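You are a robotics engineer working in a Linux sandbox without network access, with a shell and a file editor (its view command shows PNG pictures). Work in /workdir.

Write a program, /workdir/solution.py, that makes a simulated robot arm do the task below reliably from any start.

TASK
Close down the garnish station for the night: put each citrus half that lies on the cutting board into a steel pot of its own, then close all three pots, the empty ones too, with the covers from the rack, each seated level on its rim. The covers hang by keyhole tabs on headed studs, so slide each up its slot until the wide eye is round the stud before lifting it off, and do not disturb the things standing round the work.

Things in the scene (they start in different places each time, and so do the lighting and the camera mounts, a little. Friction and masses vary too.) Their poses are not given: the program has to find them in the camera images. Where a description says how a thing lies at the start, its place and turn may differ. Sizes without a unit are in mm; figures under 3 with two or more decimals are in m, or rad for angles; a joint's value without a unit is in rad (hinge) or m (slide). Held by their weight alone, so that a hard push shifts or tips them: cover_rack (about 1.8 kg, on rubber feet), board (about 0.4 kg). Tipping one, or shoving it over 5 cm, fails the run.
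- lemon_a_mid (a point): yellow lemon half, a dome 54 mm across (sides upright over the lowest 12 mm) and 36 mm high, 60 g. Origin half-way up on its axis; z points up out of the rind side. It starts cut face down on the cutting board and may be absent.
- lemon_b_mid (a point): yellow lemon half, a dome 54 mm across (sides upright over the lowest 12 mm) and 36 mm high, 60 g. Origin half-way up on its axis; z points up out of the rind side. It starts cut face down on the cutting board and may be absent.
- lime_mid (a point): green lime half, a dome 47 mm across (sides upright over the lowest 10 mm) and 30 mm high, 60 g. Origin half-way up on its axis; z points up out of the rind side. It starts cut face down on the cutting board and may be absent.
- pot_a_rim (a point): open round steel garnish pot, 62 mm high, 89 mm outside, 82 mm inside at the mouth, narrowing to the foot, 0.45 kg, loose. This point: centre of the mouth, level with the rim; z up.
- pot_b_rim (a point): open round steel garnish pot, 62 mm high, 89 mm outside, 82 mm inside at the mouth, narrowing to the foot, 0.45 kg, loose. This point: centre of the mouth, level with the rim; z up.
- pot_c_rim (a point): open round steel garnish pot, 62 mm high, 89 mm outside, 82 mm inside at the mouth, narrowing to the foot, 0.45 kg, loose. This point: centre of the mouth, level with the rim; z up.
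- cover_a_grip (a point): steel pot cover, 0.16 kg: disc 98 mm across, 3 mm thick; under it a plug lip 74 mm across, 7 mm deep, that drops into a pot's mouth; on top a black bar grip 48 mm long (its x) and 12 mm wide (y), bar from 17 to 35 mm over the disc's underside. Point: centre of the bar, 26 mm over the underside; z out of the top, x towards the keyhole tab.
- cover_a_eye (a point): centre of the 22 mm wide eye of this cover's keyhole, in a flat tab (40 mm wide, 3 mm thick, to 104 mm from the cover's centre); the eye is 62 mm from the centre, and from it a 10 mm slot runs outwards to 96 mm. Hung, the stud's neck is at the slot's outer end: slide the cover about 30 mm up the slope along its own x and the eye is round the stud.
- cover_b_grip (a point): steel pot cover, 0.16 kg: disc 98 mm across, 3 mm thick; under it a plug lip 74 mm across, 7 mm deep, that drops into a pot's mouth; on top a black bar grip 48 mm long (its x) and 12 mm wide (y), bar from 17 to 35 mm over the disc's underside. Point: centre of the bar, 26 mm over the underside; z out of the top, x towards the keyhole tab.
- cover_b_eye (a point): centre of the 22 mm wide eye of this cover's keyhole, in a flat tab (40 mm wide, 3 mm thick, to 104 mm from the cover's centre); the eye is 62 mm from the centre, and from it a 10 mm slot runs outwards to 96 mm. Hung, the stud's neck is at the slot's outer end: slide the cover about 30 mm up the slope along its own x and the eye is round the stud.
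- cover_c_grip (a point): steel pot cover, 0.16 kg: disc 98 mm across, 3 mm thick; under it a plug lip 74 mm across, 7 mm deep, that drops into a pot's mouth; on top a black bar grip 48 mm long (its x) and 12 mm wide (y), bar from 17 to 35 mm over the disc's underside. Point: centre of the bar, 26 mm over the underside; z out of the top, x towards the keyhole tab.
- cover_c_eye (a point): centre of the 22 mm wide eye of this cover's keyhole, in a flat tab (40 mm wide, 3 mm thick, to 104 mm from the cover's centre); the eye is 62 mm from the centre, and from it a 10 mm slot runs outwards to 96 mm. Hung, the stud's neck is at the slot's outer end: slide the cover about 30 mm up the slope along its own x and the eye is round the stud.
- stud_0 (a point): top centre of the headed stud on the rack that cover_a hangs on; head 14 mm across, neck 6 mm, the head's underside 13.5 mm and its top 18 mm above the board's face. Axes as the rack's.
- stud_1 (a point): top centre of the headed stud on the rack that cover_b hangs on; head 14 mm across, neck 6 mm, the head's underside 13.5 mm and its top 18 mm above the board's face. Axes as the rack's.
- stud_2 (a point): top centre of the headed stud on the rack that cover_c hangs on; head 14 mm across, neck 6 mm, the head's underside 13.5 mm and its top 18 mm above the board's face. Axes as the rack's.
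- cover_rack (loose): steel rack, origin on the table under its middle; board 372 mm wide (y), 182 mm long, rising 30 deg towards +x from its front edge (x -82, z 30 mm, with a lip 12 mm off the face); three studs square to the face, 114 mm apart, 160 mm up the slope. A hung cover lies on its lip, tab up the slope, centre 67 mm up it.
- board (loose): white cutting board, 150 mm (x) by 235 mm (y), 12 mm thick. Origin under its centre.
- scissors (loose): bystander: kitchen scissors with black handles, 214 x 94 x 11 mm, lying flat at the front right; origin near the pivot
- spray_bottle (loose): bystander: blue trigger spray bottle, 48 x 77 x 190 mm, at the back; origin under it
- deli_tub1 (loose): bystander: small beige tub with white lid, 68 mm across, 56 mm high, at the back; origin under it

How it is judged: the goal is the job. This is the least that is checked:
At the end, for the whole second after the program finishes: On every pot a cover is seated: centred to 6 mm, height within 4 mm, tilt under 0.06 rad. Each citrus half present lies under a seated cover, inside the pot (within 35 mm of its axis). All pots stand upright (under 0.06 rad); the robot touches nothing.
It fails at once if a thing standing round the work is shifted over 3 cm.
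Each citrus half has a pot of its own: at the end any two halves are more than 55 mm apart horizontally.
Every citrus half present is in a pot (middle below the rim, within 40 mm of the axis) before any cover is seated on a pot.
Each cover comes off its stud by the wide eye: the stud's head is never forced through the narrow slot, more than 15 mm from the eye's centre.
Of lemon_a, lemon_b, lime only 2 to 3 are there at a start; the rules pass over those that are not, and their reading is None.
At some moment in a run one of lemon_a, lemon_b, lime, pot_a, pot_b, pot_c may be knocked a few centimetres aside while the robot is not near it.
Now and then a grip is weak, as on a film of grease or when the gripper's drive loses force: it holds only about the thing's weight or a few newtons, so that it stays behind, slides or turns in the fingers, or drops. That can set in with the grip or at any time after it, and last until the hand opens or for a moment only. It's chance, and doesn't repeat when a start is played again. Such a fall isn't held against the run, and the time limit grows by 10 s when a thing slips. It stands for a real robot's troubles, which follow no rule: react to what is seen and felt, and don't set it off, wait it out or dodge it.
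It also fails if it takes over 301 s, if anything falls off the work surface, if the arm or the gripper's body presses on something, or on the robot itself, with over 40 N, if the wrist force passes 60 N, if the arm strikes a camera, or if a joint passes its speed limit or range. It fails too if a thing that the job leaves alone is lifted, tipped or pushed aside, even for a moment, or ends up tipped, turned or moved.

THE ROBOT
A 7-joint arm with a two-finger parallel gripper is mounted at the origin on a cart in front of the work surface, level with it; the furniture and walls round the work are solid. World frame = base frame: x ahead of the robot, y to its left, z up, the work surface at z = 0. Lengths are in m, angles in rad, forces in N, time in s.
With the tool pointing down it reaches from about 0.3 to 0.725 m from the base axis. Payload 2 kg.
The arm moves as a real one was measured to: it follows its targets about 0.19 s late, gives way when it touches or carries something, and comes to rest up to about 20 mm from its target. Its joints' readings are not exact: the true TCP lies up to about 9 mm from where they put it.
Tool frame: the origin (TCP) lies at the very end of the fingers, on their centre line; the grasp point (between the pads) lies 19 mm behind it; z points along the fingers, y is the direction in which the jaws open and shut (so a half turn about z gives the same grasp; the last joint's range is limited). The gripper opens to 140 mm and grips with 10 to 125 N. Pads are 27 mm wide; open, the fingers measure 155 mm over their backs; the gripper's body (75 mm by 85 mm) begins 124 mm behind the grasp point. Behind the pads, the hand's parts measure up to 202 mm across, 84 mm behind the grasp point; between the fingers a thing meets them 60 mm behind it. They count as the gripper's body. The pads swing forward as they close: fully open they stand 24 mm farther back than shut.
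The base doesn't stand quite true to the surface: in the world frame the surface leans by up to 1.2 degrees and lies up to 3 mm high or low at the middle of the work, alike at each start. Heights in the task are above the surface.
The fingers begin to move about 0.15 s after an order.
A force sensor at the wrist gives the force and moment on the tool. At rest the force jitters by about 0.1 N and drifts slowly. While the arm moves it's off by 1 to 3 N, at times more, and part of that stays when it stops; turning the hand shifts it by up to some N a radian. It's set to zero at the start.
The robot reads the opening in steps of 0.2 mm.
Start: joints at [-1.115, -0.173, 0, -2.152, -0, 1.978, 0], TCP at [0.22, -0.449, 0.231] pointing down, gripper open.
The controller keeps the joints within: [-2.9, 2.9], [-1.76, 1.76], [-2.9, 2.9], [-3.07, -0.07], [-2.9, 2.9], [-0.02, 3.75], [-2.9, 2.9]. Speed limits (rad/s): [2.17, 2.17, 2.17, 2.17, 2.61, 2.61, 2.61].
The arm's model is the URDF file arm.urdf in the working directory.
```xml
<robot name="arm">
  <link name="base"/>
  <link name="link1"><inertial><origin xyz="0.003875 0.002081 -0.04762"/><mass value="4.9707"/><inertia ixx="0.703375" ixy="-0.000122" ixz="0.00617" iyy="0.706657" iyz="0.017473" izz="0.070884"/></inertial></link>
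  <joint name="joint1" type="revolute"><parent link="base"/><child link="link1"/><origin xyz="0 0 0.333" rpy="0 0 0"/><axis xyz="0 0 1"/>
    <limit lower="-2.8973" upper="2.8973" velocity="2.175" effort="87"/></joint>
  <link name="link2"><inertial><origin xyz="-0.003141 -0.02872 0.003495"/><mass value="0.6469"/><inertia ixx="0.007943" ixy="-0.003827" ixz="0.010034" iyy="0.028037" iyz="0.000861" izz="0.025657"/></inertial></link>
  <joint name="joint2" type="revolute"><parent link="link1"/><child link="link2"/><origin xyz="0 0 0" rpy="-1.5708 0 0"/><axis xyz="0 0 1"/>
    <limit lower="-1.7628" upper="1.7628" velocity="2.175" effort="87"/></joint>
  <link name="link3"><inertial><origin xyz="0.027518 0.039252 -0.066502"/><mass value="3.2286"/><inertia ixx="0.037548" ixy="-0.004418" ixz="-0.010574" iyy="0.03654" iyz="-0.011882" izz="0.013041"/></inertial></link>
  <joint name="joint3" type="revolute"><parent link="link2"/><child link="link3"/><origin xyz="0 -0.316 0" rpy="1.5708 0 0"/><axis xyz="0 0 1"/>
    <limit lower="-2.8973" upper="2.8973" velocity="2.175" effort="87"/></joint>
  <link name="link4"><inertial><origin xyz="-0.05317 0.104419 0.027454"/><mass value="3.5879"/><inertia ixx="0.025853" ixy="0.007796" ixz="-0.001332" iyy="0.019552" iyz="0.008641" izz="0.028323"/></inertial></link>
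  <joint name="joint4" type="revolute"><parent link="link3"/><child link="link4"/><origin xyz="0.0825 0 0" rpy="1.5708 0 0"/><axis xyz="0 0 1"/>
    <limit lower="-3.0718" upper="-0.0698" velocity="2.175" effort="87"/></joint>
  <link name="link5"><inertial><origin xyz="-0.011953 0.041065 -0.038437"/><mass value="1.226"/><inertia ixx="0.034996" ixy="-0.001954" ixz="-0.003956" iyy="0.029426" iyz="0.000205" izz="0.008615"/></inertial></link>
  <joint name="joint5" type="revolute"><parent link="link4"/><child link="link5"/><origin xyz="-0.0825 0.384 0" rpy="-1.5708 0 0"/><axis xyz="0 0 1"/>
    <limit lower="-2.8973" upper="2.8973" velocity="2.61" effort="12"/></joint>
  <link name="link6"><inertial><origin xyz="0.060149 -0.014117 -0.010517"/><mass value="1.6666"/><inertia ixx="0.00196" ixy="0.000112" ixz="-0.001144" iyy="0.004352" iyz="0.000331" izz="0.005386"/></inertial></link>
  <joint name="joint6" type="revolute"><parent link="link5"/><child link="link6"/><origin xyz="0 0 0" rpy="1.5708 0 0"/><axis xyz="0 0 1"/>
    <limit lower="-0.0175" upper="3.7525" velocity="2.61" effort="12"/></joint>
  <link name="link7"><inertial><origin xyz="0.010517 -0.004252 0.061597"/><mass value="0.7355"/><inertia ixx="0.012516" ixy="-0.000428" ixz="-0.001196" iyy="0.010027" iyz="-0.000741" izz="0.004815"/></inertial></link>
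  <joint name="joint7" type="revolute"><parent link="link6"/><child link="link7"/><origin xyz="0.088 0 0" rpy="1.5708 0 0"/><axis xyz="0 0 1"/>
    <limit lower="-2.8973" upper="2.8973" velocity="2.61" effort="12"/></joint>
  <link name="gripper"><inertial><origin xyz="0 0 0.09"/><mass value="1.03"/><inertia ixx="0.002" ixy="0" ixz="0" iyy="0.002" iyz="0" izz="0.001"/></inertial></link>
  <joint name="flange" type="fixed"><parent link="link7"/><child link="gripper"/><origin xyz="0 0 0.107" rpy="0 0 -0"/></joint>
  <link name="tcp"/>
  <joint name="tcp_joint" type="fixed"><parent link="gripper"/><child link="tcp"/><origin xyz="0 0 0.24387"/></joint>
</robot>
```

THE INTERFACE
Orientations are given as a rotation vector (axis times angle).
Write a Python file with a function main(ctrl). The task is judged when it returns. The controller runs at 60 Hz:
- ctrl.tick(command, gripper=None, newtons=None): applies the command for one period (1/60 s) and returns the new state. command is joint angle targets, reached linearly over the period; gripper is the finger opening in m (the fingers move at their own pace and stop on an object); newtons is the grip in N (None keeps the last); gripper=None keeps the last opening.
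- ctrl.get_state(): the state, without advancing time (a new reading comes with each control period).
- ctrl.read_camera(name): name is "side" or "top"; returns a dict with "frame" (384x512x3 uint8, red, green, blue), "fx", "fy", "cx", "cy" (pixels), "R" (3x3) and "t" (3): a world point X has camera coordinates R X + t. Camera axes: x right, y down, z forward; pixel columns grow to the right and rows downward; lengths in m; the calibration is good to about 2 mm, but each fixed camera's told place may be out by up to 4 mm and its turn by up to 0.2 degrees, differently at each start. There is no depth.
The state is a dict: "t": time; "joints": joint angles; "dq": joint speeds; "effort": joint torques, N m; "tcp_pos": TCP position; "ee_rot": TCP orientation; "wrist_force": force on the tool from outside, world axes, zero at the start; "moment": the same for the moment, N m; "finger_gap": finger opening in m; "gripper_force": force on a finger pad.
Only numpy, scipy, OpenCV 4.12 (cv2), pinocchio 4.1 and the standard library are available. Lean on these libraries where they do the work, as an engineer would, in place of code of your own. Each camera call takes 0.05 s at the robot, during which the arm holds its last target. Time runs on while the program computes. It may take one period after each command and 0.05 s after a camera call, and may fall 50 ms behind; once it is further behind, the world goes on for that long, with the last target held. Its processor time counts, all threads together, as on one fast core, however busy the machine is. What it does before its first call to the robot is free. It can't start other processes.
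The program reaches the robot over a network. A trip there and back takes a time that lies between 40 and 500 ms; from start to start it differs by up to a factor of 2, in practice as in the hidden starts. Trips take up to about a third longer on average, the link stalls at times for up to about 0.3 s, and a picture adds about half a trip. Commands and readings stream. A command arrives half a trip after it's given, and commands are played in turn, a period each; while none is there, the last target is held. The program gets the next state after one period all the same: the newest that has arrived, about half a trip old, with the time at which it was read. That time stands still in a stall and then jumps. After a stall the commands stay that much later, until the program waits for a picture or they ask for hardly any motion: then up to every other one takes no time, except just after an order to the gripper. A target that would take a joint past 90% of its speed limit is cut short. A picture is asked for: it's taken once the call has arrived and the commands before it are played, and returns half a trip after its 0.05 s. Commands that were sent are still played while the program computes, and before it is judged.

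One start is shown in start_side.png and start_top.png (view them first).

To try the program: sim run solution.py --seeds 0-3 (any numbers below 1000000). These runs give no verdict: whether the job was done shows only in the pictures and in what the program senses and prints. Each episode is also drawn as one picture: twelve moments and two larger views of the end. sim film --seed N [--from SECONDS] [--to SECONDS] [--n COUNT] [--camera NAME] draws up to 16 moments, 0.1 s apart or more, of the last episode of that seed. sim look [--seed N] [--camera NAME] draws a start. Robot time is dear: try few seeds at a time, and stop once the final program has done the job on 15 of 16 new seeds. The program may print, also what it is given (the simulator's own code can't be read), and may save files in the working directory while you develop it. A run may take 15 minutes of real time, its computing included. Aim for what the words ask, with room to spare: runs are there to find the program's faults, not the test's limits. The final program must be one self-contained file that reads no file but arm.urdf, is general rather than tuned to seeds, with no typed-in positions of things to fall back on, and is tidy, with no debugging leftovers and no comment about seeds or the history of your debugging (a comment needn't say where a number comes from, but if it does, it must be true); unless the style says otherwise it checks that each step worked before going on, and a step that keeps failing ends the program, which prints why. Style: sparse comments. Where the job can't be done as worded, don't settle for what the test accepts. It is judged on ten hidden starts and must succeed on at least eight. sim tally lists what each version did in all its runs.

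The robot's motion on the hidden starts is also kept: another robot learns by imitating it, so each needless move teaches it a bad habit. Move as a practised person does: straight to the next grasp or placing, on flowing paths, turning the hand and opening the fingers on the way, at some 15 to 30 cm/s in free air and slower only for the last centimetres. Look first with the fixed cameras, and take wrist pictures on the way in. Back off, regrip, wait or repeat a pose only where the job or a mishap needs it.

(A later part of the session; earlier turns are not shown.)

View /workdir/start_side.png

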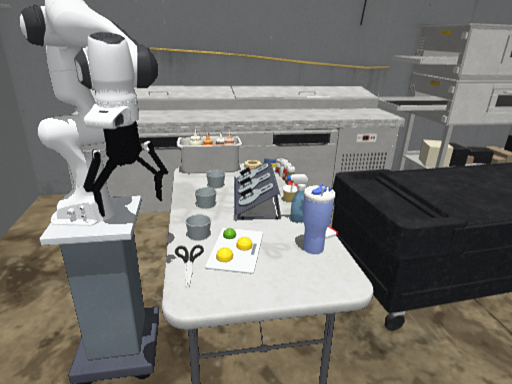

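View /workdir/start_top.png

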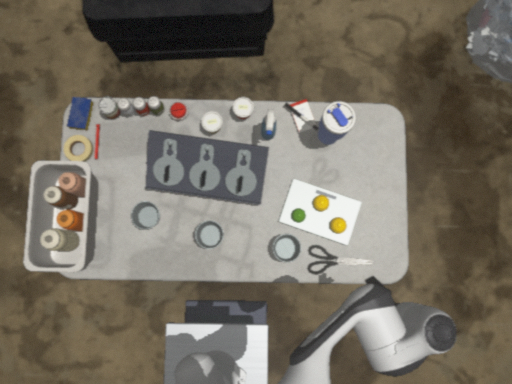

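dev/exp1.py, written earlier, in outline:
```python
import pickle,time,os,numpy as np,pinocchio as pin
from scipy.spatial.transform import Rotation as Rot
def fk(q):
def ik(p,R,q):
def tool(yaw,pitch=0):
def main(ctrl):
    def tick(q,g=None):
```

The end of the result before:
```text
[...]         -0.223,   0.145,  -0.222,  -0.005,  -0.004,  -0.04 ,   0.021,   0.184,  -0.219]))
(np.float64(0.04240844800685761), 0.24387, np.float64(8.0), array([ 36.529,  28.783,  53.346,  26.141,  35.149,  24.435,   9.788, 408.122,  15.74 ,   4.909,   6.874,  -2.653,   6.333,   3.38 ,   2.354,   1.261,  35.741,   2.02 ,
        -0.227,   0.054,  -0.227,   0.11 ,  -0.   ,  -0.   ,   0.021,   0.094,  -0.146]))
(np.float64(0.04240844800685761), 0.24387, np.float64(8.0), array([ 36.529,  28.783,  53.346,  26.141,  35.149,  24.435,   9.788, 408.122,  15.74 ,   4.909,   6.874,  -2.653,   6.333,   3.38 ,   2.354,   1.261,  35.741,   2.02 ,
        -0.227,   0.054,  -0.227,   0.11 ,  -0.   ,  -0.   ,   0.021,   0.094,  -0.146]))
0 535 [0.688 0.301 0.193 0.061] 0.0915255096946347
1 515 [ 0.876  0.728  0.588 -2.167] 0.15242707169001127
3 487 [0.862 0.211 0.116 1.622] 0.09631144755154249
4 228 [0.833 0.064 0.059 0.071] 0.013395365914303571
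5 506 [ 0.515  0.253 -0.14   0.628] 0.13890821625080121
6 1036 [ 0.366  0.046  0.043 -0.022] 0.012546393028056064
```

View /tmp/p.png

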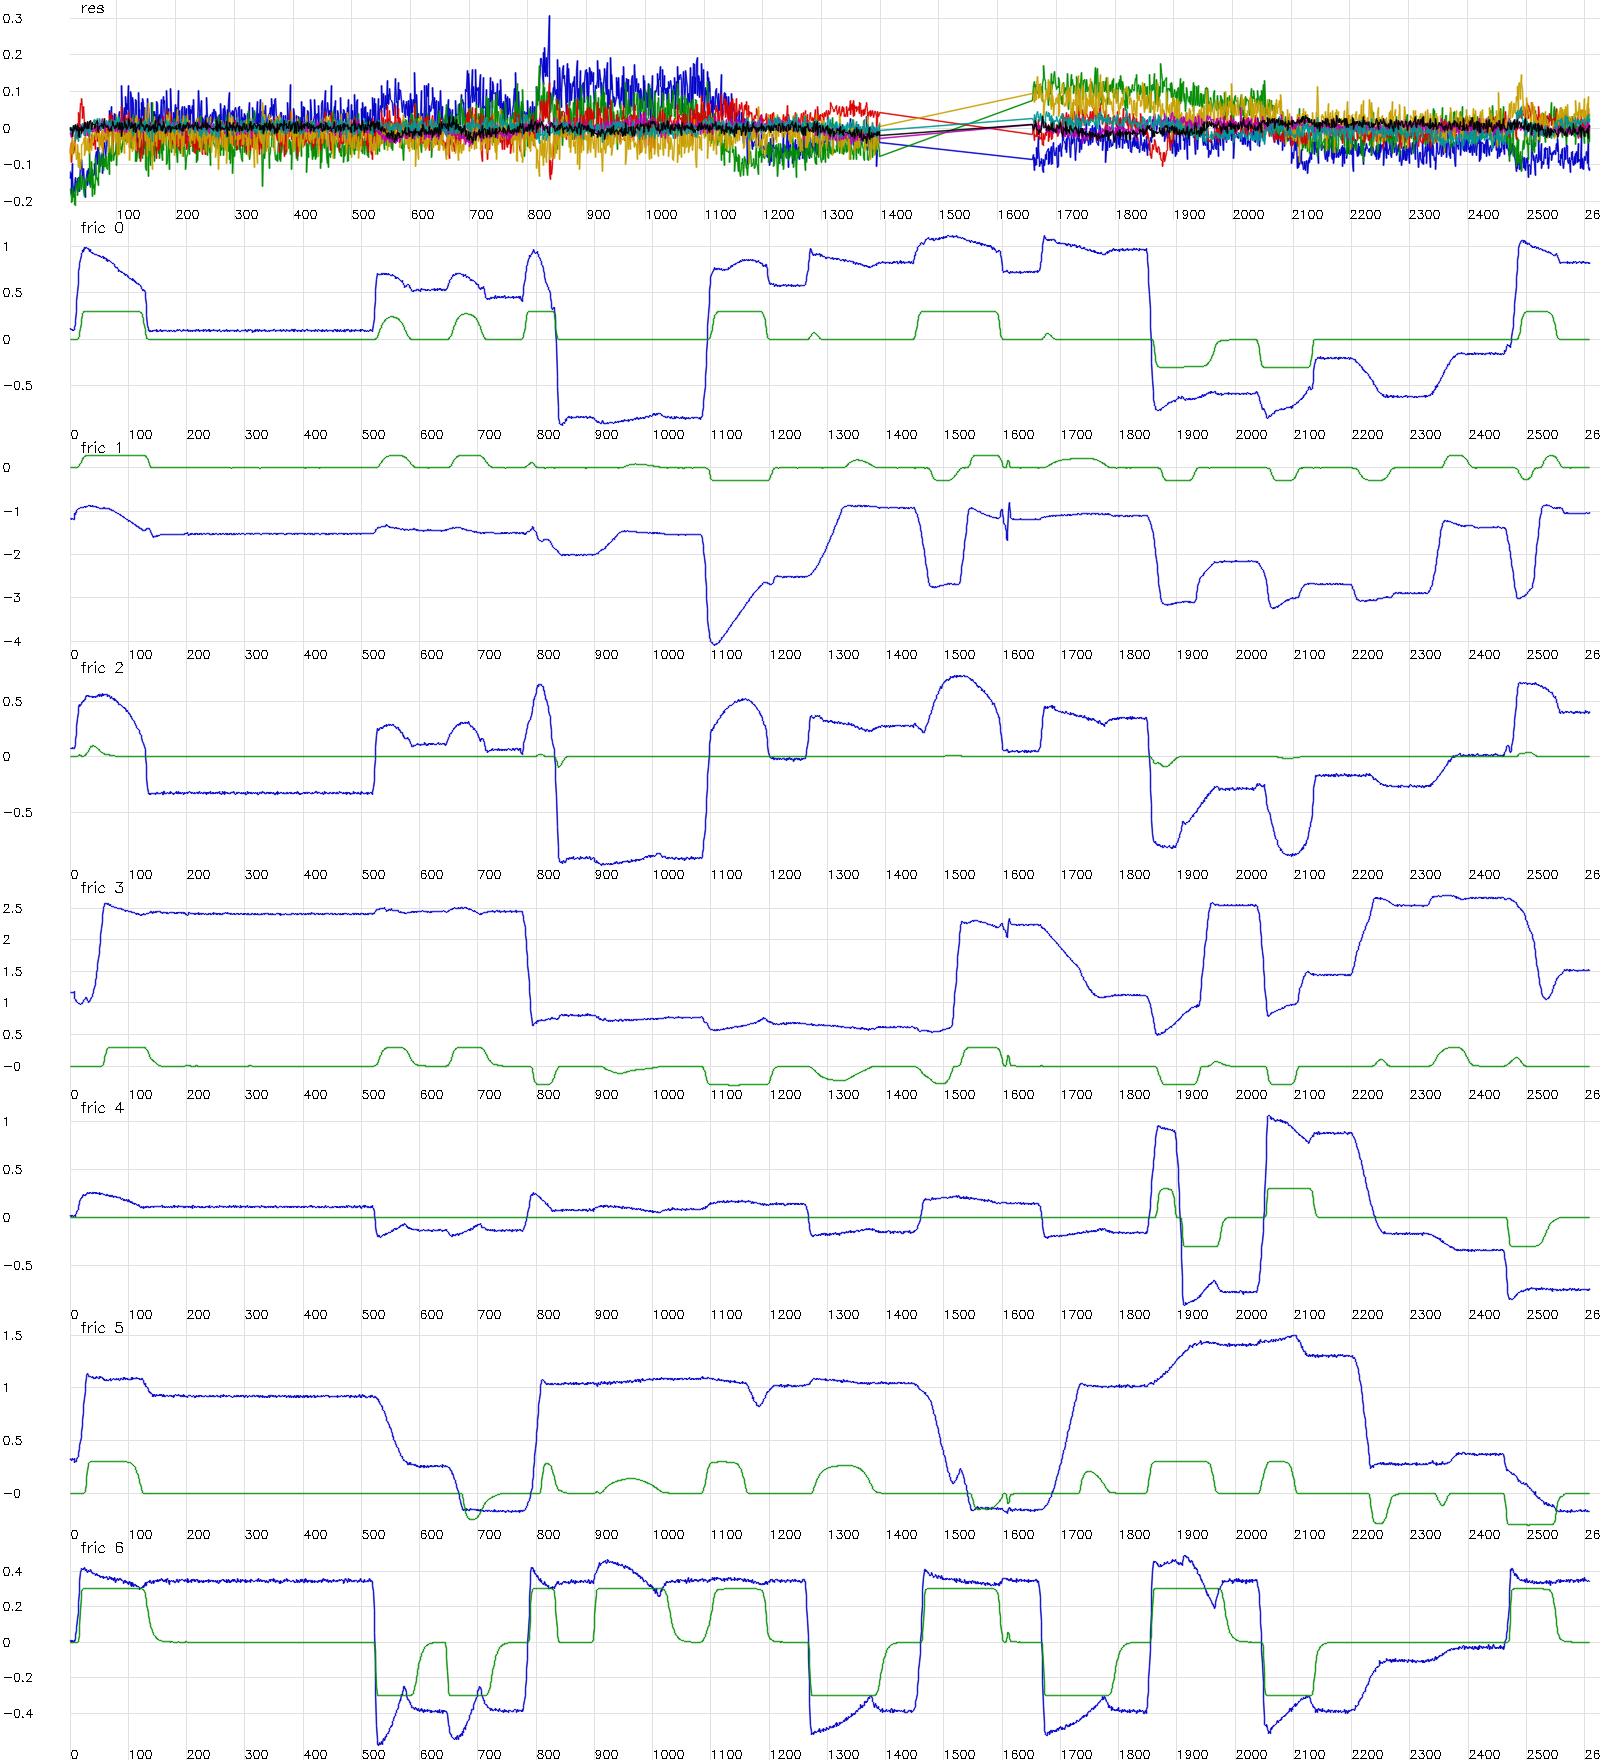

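```bash
cd /workdir; python3 - <<'E'
import pickle,glob,cv2,numpy as np
fs=sorted(glob.glob('dev/data/cap_*.pkl'))
def z(im,x,y,w,h,s): return cv2.resize(im[y:y+h,x:x+w,::-1],None,fx=s,fy=s,interpolation=cv2.INTER_NEAREST)
d=[pickle.load(open(f,'rb'))['pics'] for f in fs]
a=np.hstack([z(d[7][1][1]['frame'],185,160,140,80,12)])
b=z(d[7][0][1]['frame'],115,125,140,135,12)
cv2.imwrite('/tmp/a.png',a);cv2.imwrite('/tmp/b.png',b)
e=pickle.load(open(sorted(glob.glob('dev/data/exp1_*.pkl'))[-1],'rb'))
cv2.imwrite('/tmp/c.png',np.hstack([z(e['pics'][k][3]['frame'],x,105,w,105,9) for k,x,w in ((1,185,90),(4,200,60),(6,225,50))]))
E
```

View /tmp/a.png

View /tmp/b.png

View /tmp/c.png

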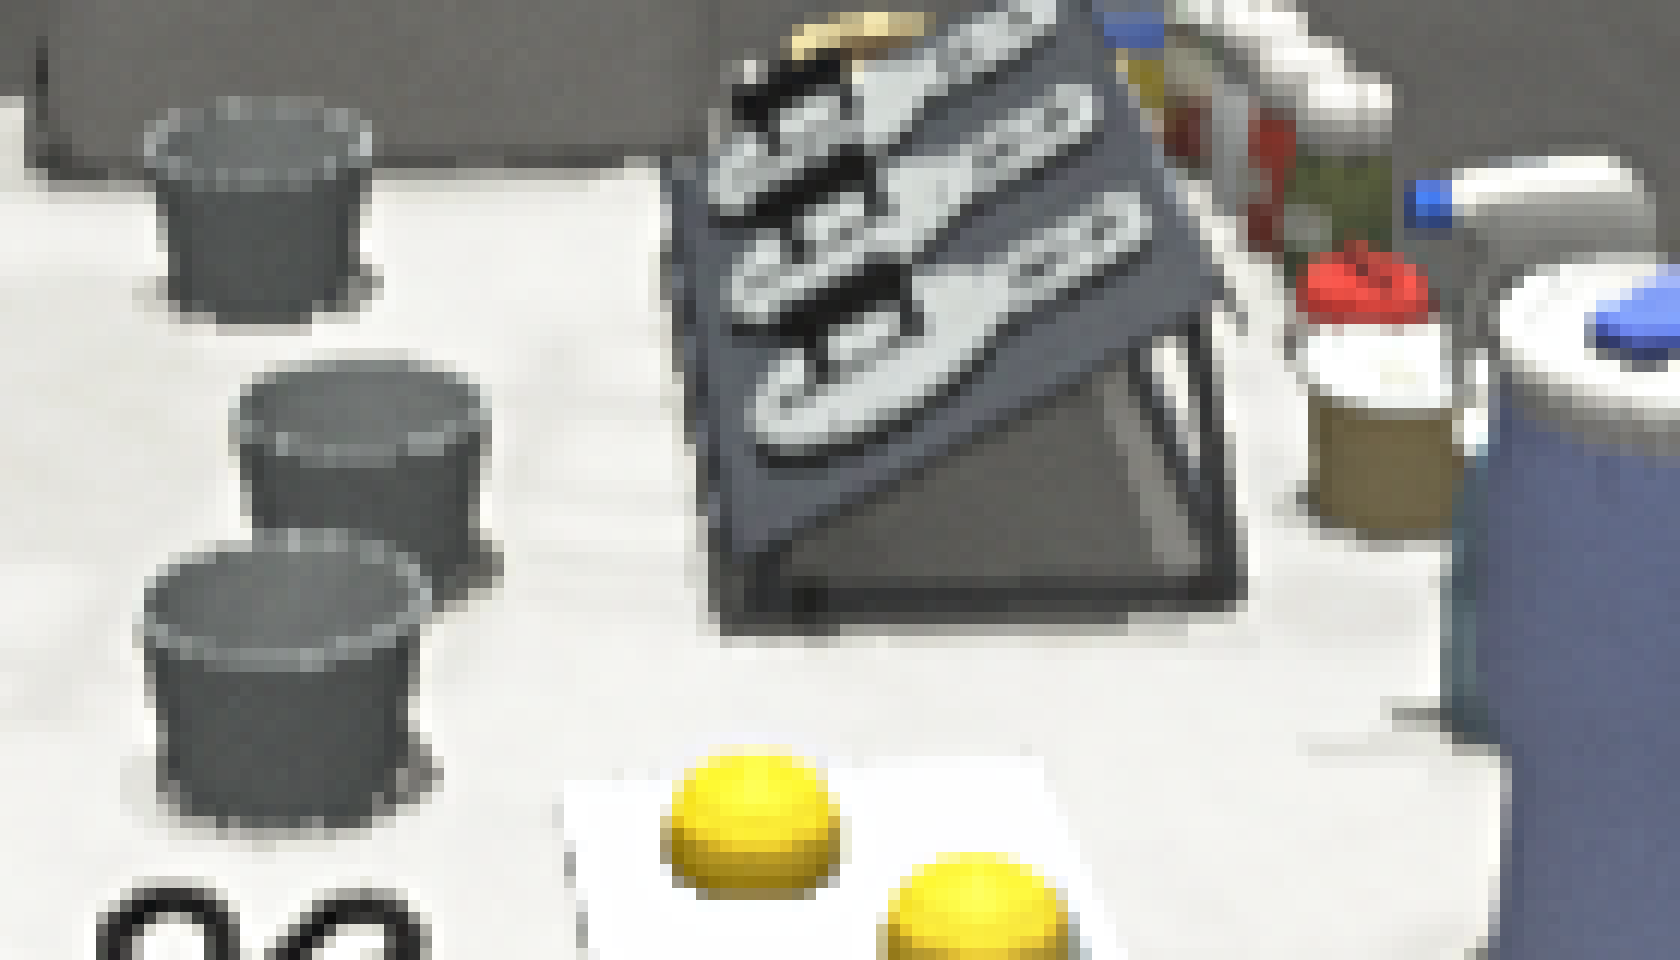

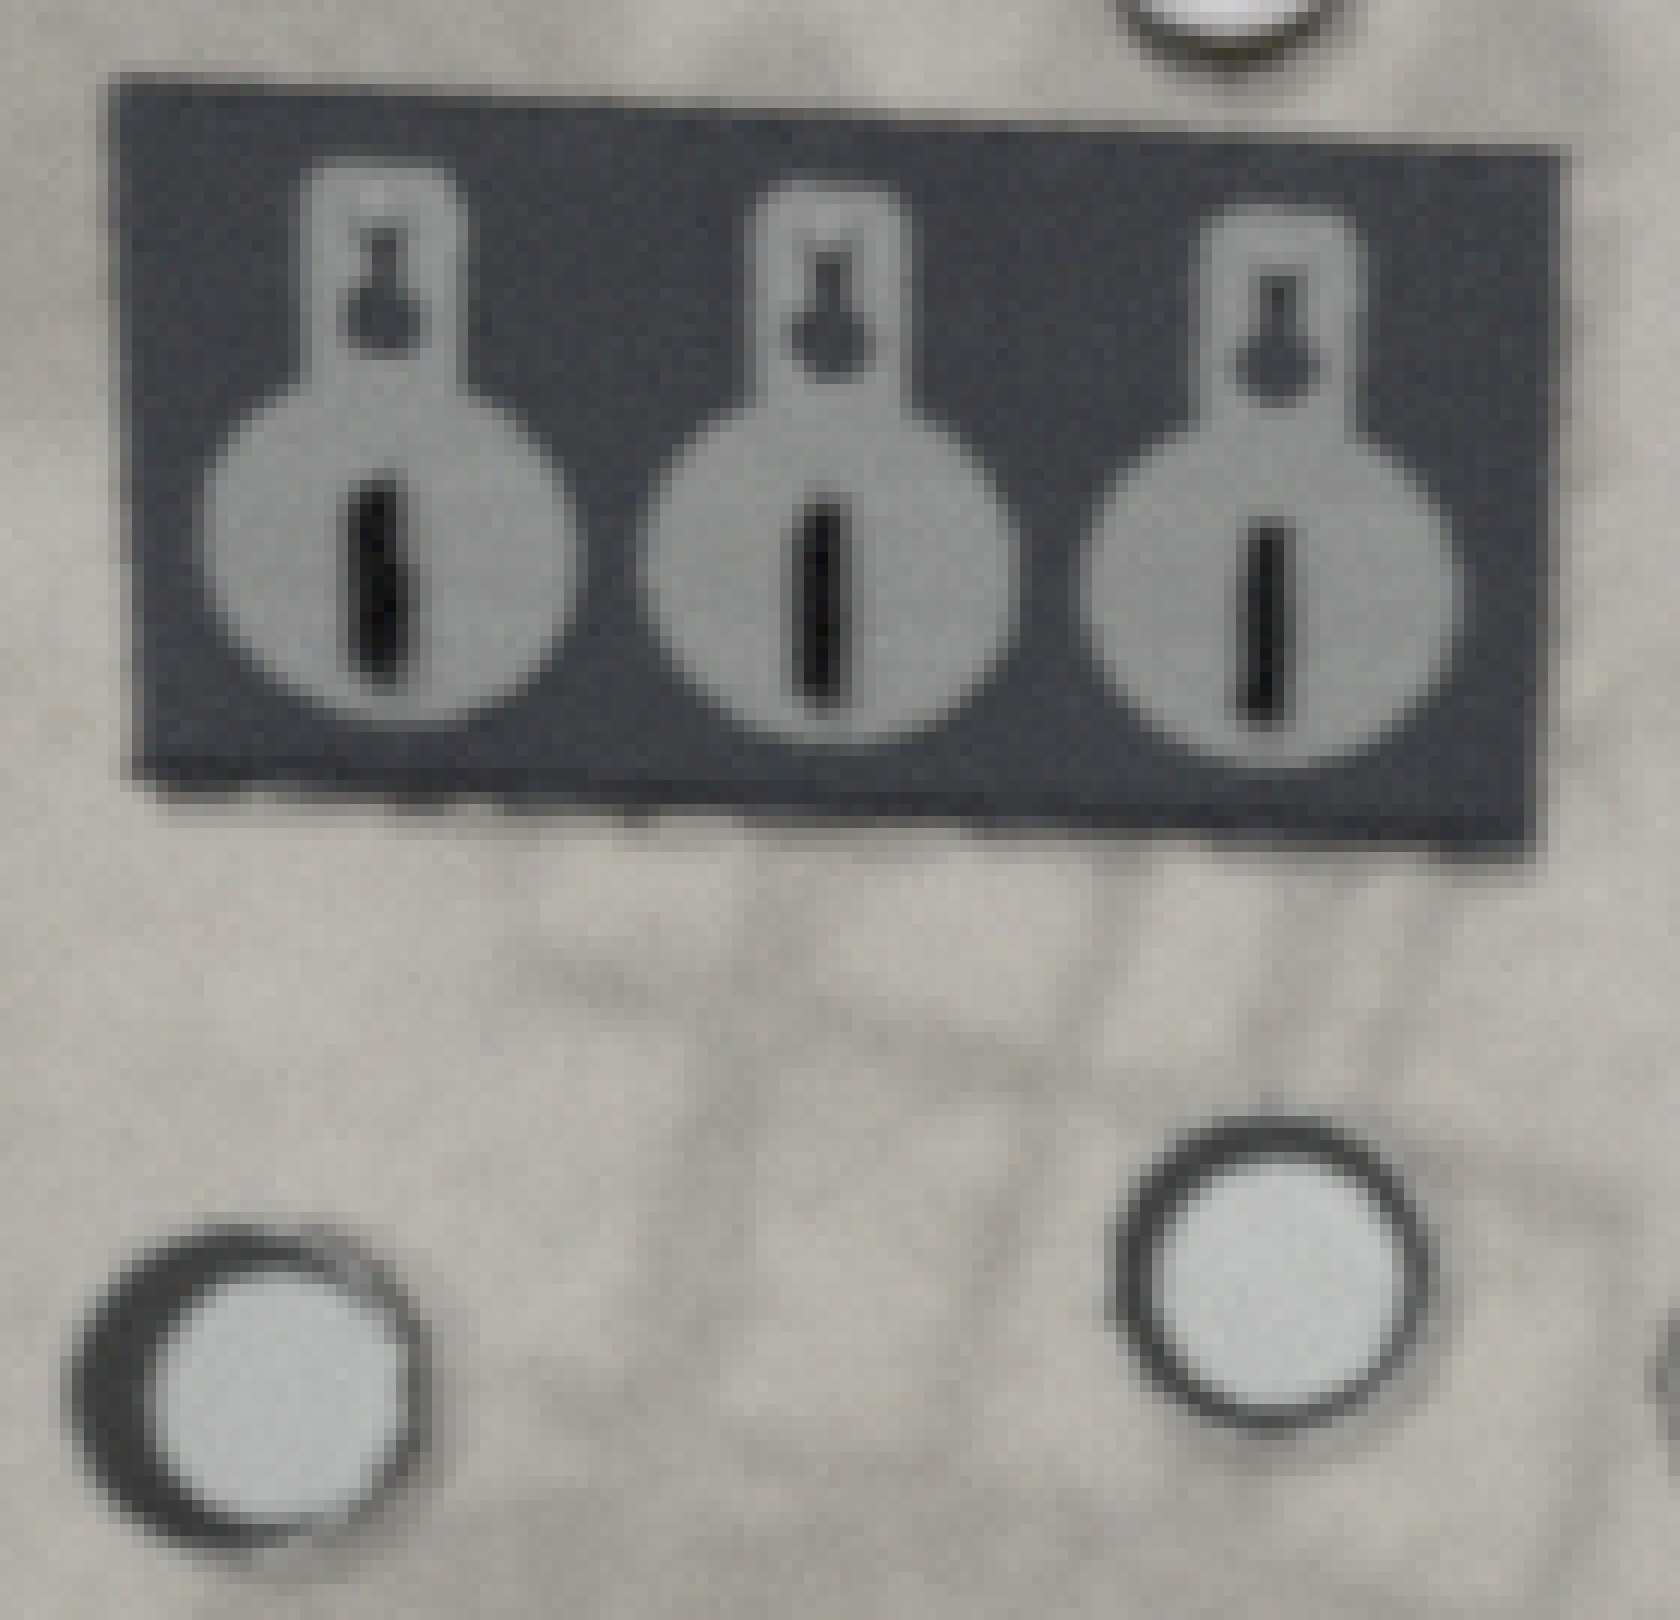

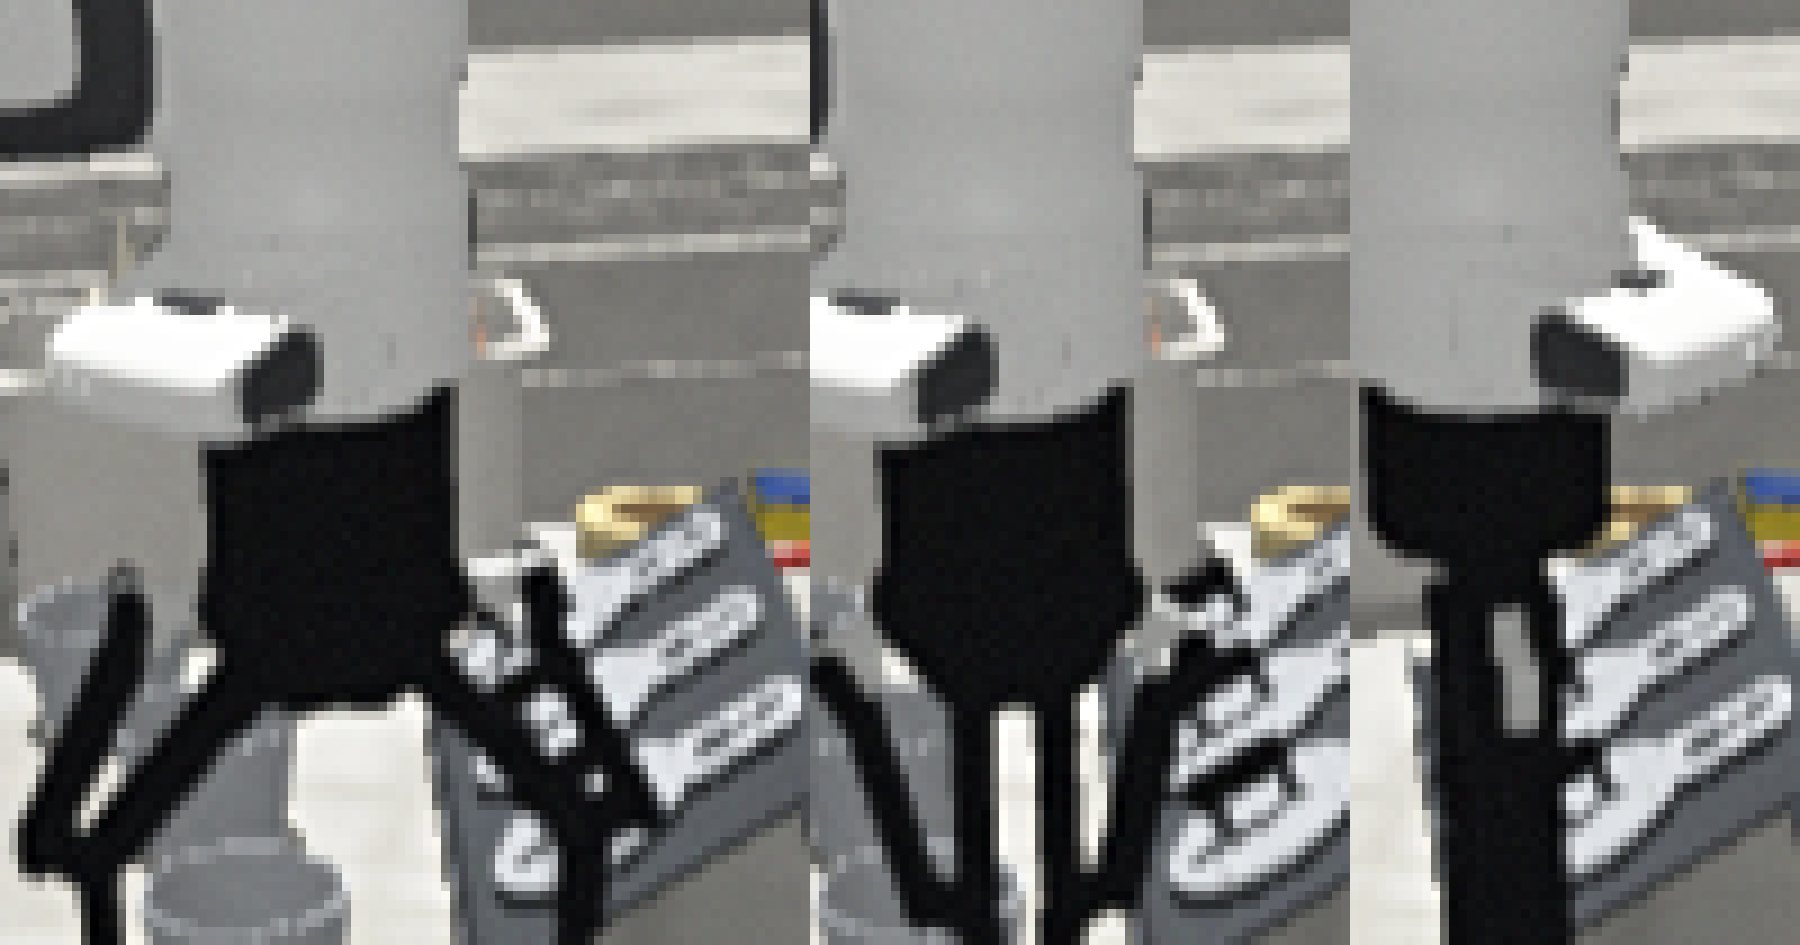

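```bash
cd /workdir; cat > dev/hand.py <<'E'
import pickle,glob,cv2,numpy as np,sys,itertools
sys.path.insert(0,'dev')
from exp1 import *
def ring(r,z,n=24):
    a=np.arange(n)*2*np.pi/n;return np.c_[r*np.cos(a),r*np.sin(a),np.full(n,z)]
def slab(yz,hw): return np.array([(x,y,z) for y,z in yz for x in (-hw,hw)])
def link(a,b,hw,r):
    return slab([np.add(c,d) for c in (a,b) for d in ring(r,0,8)[:,:2]],hw)
P0=dict(padw=13.5,padt=7.5,tip=0,hy=11.5,hz=35,ikw=17.5,ikr=4.5,iky=12.7,iky2=7.3,ofw=13.5,ofr=6,ofy=25.2,ofz=78.5,ey=18.2,ez=26,br=37.5,bz=195,bw=19.5,by=42.5,byz=178,pz=143,py=15)
def hand(gap,p=P0):
    g=gap*500;sn=(g-5.36)/100;cs=np.sqrt(1-sn*sn);b=99.86-100*cs;a=np.arcsin(sn)+.022
    el=(30.6+p['ey']*np.sin(a)+p['ez']*np.cos(a),-178.4+p['ey']*np.cos(a)-p['ez']*np.sin(a))
    t=-b+p['tip'];k=(g+p['ofy'],-b-p['ofz'])
    F=[slab([(g,t),(g+p['padt'],t),(g,-b-65),(g+p['padt'],-b-65)],p['padw']),
       slab([(g+4,-b-p['hz']),(g+p['hy'],-b-p['hz']),(g+4,-b-75),(g+p['hy'],-b-75)],p['padw']),
       link((g+7.3,-b-72),k,p['ofw'],p['ofr']),
       link((p['iky'],-171.9),(g+p['iky2'],-b-72),p['ikw'],p['ikr']),
       link(el,k,p['ofw'],p['ofr'])]
    parts=F+[f*[1,-1,1] for f in F]+[np.r_[ring(p['br'],-244),ring(p['br'],-p['bz'])],
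       slab([(s*y,z) for s in(-1,1) for y,z in ((36,-200),(p['by'],-p['byz']),(p['py'],-p['pz']))],p['bw'])]
    return [x/1000 for x in parts]
def pr(c,X):
    x=X@c['R'].T+c['t'];return x[...,:2]/x[...,2:]*c['fx']+[c['cx'],c['cy']]
if __name__=='__main__':
  d=pickle.load(open(sorted(glob.glob('dev/data/exp1_*.pkl'))[-1],'rb'));T=[]
  for k in (0,1,2,3,4,5,6,9,10,13):
    p=d['pics'][k];c=p[3];pos,R=fk(p[1]['joints']);u0=pr(c,pos-R[:,2]*.12);s=6.5
    A=np.array([[s,0,200-s*u0[0]],[0,s,380-s*u0[1]]])
    im=cv2.warpAffine(c['frame'][...,::-1].copy(),A,(400,760),flags=cv2.INTER_CUBIC)
    for part in hand(p[1]['finger_gap']):
        u=pr(c,part@R.T+pos+[-.004,0,-.000])*s+A[:,2];cv2.polylines(im,[cv2.convexHull(u.astype(np.int32))],True,(0,0,255),1)
    T.append(im)
  cv2.imwrite('/tmp/s.png',np.vstack([np.hstack(T[i:i+5]) for i in (0,5)]))
E
python3 dev/hand.py
```

View /tmp/s.png

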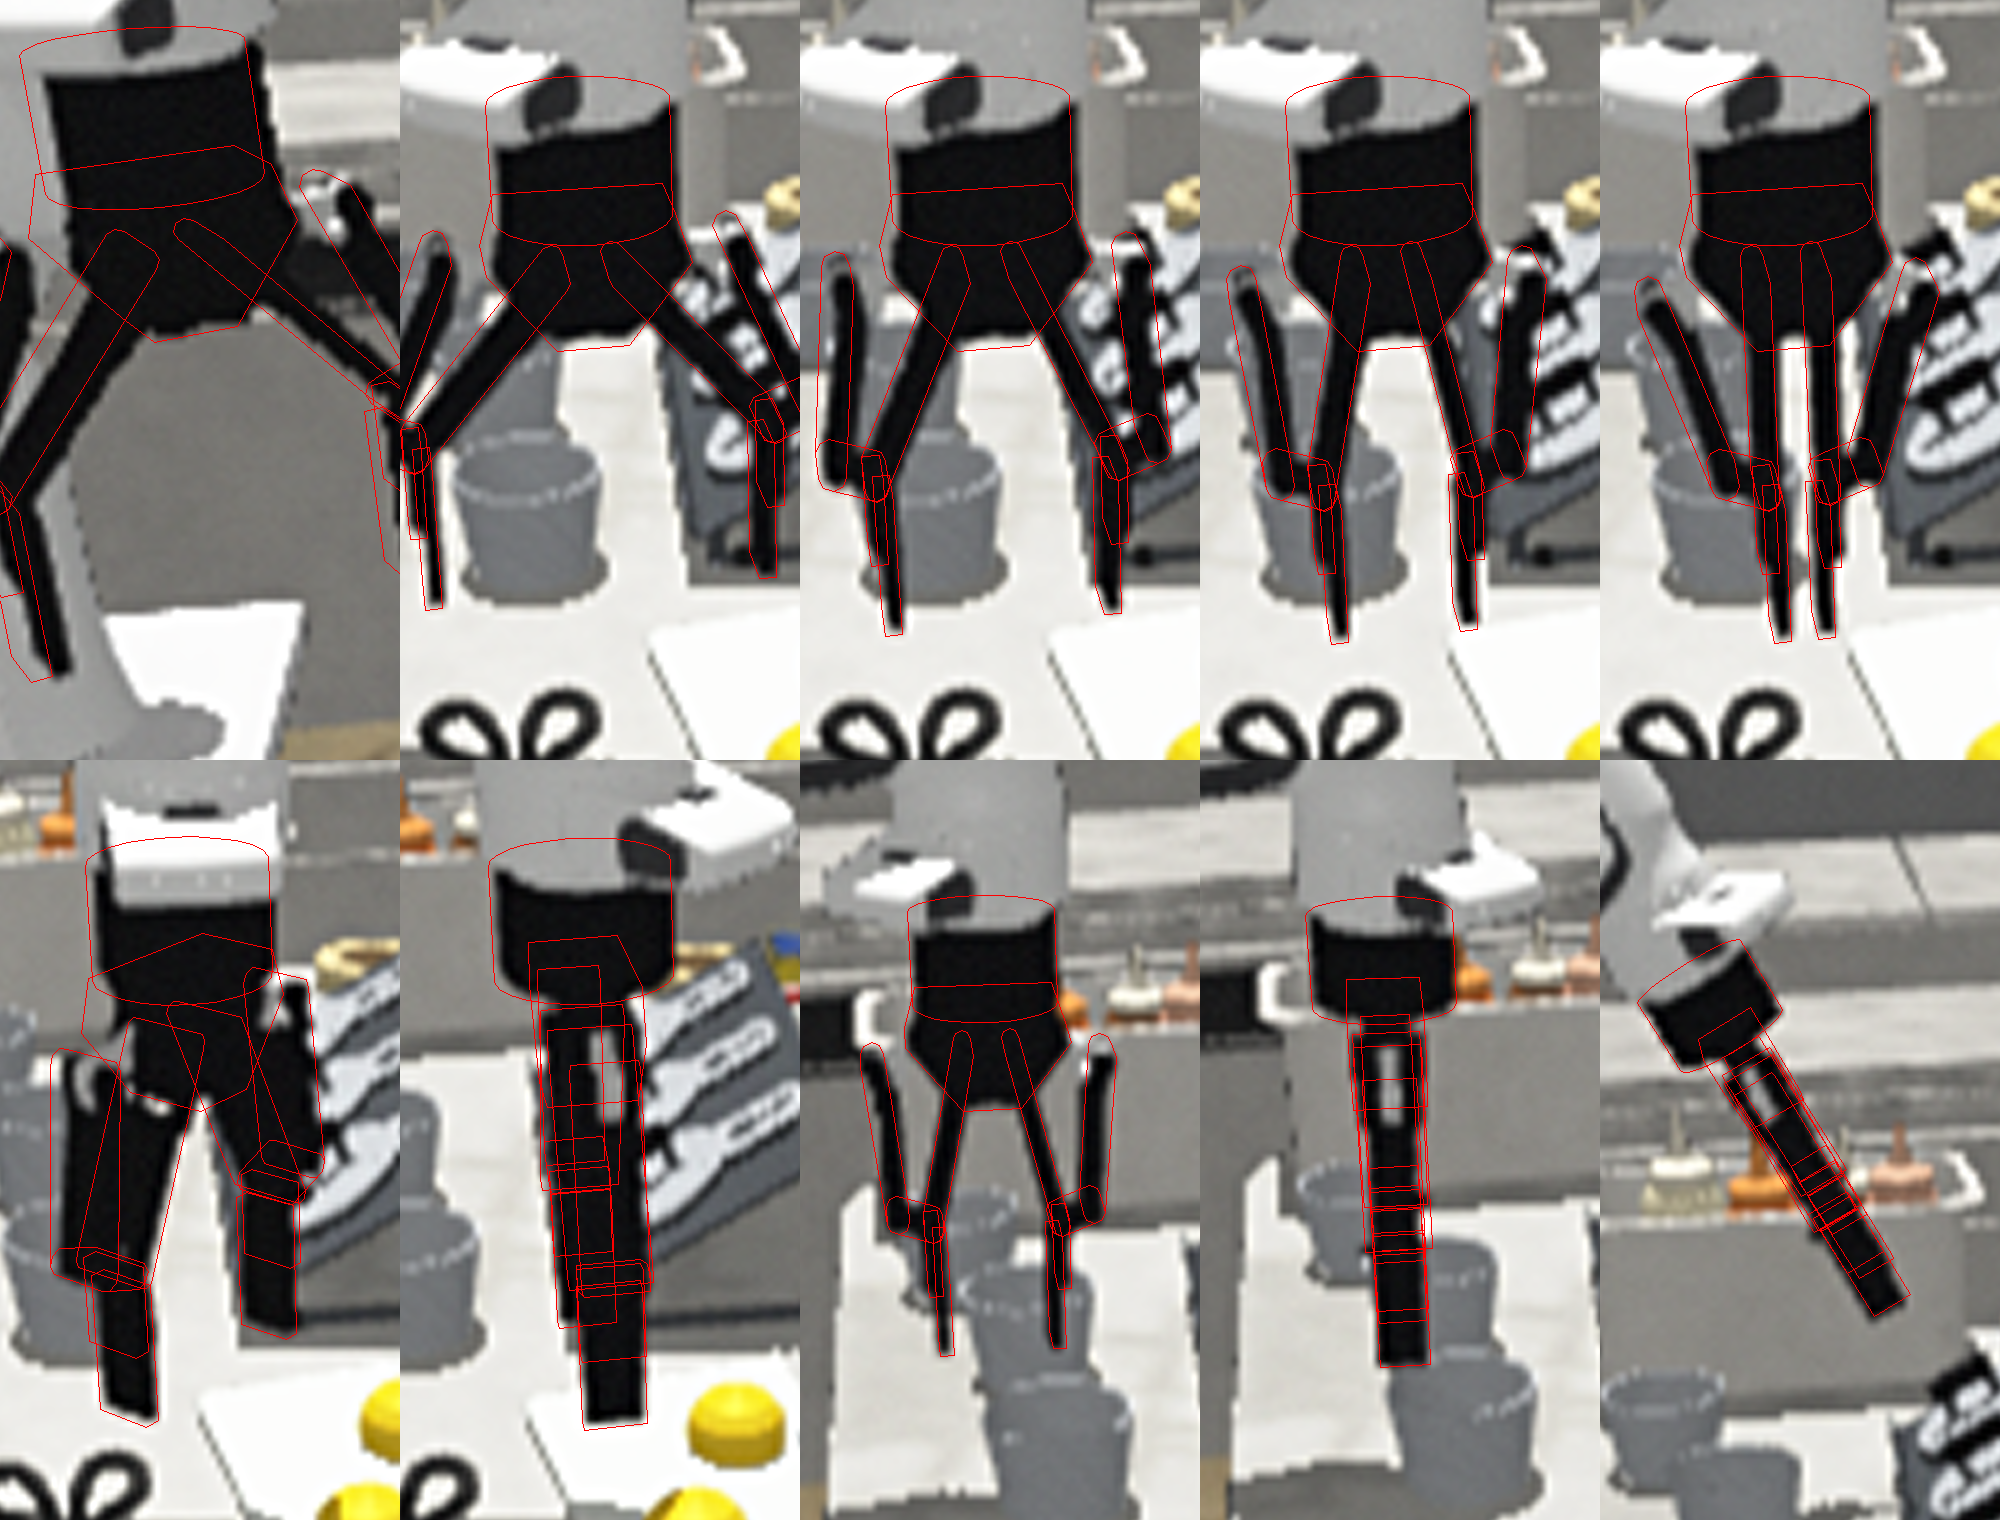

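```bash
cd /workdir; cat > dev/ba.py <<'E'
import sys;sys.path.insert(0,'dev')
from hand import *
from scipy.optimize import least_squares
np.set_printoptions(precision=2,suppress=True,linewidth=170)
def samp(img,u): 
    return cv2.remap(img,u.reshape(len(u),-1,2).astype(np.float32),None,cv2.INTER_CUBIC,borderMode=cv2.BORDER_REPLICATE)
def outline(U):
    out=[];polys=[]
    for k,u in enumerate(U):
        h=cv2.convexHull(u.astype(np.float32),returnPoints=False)[:,0];a,b=u[h],u[np.roll(h,-1)];e=b-a;L=np.linalg.norm(e,axis=1)+1e-9
        n=np.c_[e[:,1],-e[:,0]]/L[:,None];polys.append((n,(n*a).sum(1)))
        c=np.r_[0,np.cumsum(L)];s=np.arange(.5,c[-1],1.);i=np.searchsorted(c,s)-1;f=(s-c[i])/L[i]
        out.append((np.full(len(s),k),h[i],np.roll(h,-1)[i],f,a[i]+f[:,None]*e[i],n[i]))
    k,i,j,f,u,n=[np.concatenate(z) for z in zip(*out)];ok=np.ones(len(k),bool)
    for m,(nn,dd) in enumerate(polys):
        for t in (0.3,2.2): ok&=(k==m)|(((u+t*n)@nn.T-dd).max(1)>0)
    return k[ok],i[ok],j[ok],f[ok],u[ok],n[ok]
S=np.arange(-3,3.01,.25)
def edges(g,u,n,reach):
    p=samp(g,u[:,None]+n[:,None]*S[:,None]);r=p[:,4:]-p[:,:-4];s=S[2:-2]
    m=np.argmax(r*(np.abs(s)<=reach),1).clip(1,len(s)-2);I=np.arange(len(m))
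    a,b,c=r[I,m-1],r[I,m],r[I,m+1];w=r.clip(0)*(np.abs(s-s[m][:,None])<.8);d=(w*s).sum(1)/(w.sum(1)+1e-6)
    ok=(b>30)&(b>=a)&(b>=c)&(p[I,(m-2).clip(0)]<45)
    return d,ok
if __name__=='__main__':
 d=pickle.load(open(sorted(glob.glob('dev/data/exp1_*.pkl'))[int(sys.argv[1])],'rb'));keys=list(P0)
 P=d['pics'];G=[p[3]['frame'].astype(np.float32).mean(2) for p in P];nP=len(P)
 sig=np.r_[[.002]*3,[.0025]*3,[.005]*7,.1,.01,[1.]*len(keys),[float(sys.argv[2])]*(2*nP)]
 def proj(x,k):
    p=P[k];c=p[3];pos,R=fk(p[1]['joints']+x[6:13]);par={a:P0[a]+v for a,v in zip(keys,x[15:])};out=[]
    Rc=pin.exp3(x[:3]);o=x[15+len(keys)+2*k:][:2]
    for part in hand(p[1]['finger_gap'],par):
        y=((part@R.T+pos+x[3:6])@c['R'].T+c['t'])@Rc.T;y=y[:,:2]/y[:,2:];y=y*(1+x[14]+x[13]*(y*y).sum(1,keepdims=True));out.append(y*c['fx']+[c['cx'],c['cy']]+o)
    return out
 x=np.zeros(len(sig));x[3]=-.003
 for it in range(6):
    obs=[]
    for k in range(nP):
        U=proj(x,k);pk,i,j,f,u,n=outline(U);dd,ok=edges(G[k],u,n,2.4 if it<3 else 1.4);off=np.cumsum([0]+[len(a) for a in U])[pk]
        obs.append(((i+off)[ok],(j+off)[ok],f[ok,None],(u+n*dd[:,None])[ok],n[ok]))
    def res(x):
        r=[]
        for k,(i,j,f,u,n) in enumerate(obs):
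            U=np.concatenate(proj(x,k));r.append(((U[i]*(1-f)+U[j]*f-u)*n).sum(1))
        return r
    r=np.concatenate(res(x));J=np.array([(np.concatenate(res(x+np.eye(len(x))[a]*sig[a]*.01))-r)/(sig[a]*.01) for a in range(len(x))]).T
    dx=np.zeros(len(x))
    for _ in range(5):
        w=1/(1+((r+J@dx)/.5)**2)/.7**2;dx=-np.linalg.solve((J.T*w)@J+np.diag(sig**-2.),(J.T*w)@r+x/sig**2)
    x+=dx;print(it,len(r),r.std(),np.median(np.abs(r)))
 print('cam',x[:6]*1e3,'joints',x[6:13]*1e3,'k1,f',x[13],x[14]);print({a:round(float(P0[a]+v),1) for a,v in zip(keys,x[15:])});print(x[15+len(keys):].reshape(-1,2).T)
 for k,(r,o) in enumerate(zip(res(x),obs)):
    print(k,len(r),np.linalg.lstsq(o[4],r.clip(-.8,.8),rcond=None)[0],r.std().round(2),end=' | ')
E
python3 dev/ba.py 0 .001; echo;  python3 dev/ba.py 0 .3
```

```text
0 4465 0.9082697563866661 0.7256822737311108
1 4872 0.5098927718655984 0.23150428771604947
2 4938 0.4898665793739893 0.2206609601246693
3 4917 0.35912775014751275 0.21371328470459053
4 4915 0.35571434697983373 0.20924312006446155
5 4914 0.352923117034881 0.21060315583874478
cam [ 0.92 -0.5   0.5  -0.43  0.85  0.13] joints [ 0.59  1.18  2.18 -5.52 11.56 -9.85 -0.92] k1,f -0.005371051545429889 -0.0023114500835751204
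{'padw': 13.3, 'padt': 7.3, 'tip': -0.8, 'hy': 12.5, 'hz': 36.6, 'ikw': 13.3, 'ikr': 5.8, 'iky': 12.5, 'iky2': 7.4, 'ofw': 12.2, 'ofr': 6.1, 'ofy': 24.8, 'ofz': 78.5, 'ey': 16.6, 'ez': 21.5, 'br': 37.3, 'bz': 199.2, 'bw': 17.1, 'by': 41.5, 'byz': 176.7, 'pz': 146.6, 'py': 16.2}
[[-0.  0. -0.  0.  0. -0. -0. -0.  0. -0.  0. -0. -0.  0. -0. -0. -0.  0.]
 [-0.  0. -0. -0. -0. -0.  0.  0.  0.  0. -0. -0. -0. -0.  0.  0.  0. -0.]]
0 418 [0.01 0.02] 0.41 | 1 369 [-0.05 -0.02] 0.36 | 2 351 [ 0.02 -0.  ] 0.37 | 3 370 [0.   0.01] 0.32 | 4 352 [-0.01  0.07] 0.31 | 5 239 [0.03 0.14] 0.42 | 6 193 [ 0.09 -0.07] 0.32 | 7 178 [ 0.01 -0.02] 0.3 | 8 306 [-0.02 -0.08] 0.34 | 9 320 [ 0.01 -0.16] 0.3 | 10 286 [0.01 0.06] 0.39 | 11 218 [0.04 0.19] 0.33 | 12 283 [-0.01 -0.07] 0.31 | 13 182 [-0.08 -0.02] 0.41 | 14 187 [ 0.   -0.09] 0.38 | 15 181 [0.12 0.1 ] 0.27 | 16 210 [0.07 0.03] 0.27 | 17 271 [-0.04  0.08] 0.33 | 
0 4465 0.9082697563866661 0.7256822737311108
1 4873 0.5127476038020281 0.23062085852558345
2 4924 0.4844209937632341 0.21832966396734574
3 4905 0.3566105118839968 0.21068390039858315
4 4880 0.3533178347035872 0.20855562375000672
5 4877 0.350801776816718 0.2074586657392066
cam [ 1.09 -0.34 -0.22 -0.38  0.9   1.52] joints [ 1.72  2.92  0.84 -6.64 10.12 -7.43 -1.11] k1,f -0.010528633766737888 -0.001710159846626013
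{'padw': 13.2, 'padt': 7.3, 'tip': -0.6, 'hy': 12.4, 'hz': 36.4, 'ikw': 13.3, 'ikr': 5.8, 'iky': 12.4, 'iky2': 7.3, 'ofw': 12.2, 'ofr': 6.1, 'ofy': 24.8, 'ofz': 78.4, 'ey': 16.4, 'ez': 21.5, 'br': 37.3, 'bz': 198.7, 'bw': 17.1, 'by': 41.5, 'byz': 176.5, 'pz': 146.6, 'py': 16.1}
[[ 0.01  0.1   0.04  0.05  0.05 -0.   -0.1  -0.02  0.03  0.01  0.02 -0.04 -0.01  0.08 -0.08 -0.13 -0.1   0.07]
 [-0.09  0.1  -0.01 -0.06 -0.08 -0.13 -0.05 -0.01  0.1   0.2  -0.06 -0.09  0.04  0.01  0.09 -0.04  0.02 -0.06]]
0 420 [0. 0.] 0.4 | 1 366 [0.01 0.01] 0.38 | 2 350 [ 0.02 -0.01] 0.36 | 3 370 [ 0.   -0.02] 0.33 | 4 356 [ 0.01 -0.01] 0.31 | 5 238 [0.   0.07] 0.42 | 6 189 [ 0.   -0.01] 0.31 | 7 176 [ 0.   -0.01] 0.31 | 8 305 [-0.   -0.03] 0.34 | 9 318 [-0.   -0.07] 0.29 | 10 259 [0.01 0.03] 0.4 | 11 218 [0.01 0.09] 0.32 | 12 285 [-0.02 -0.12] 0.31 | 13 179 [ 0.   -0.05] 0.39 | 14 182 [-0.04 -0.08] 0.35 | 15 186 [0.02 0.02] 0.31 | 16 210 [ 0.   -0.02] 0.27 | 17 270 [-0.    0.04] 0.33 |
```

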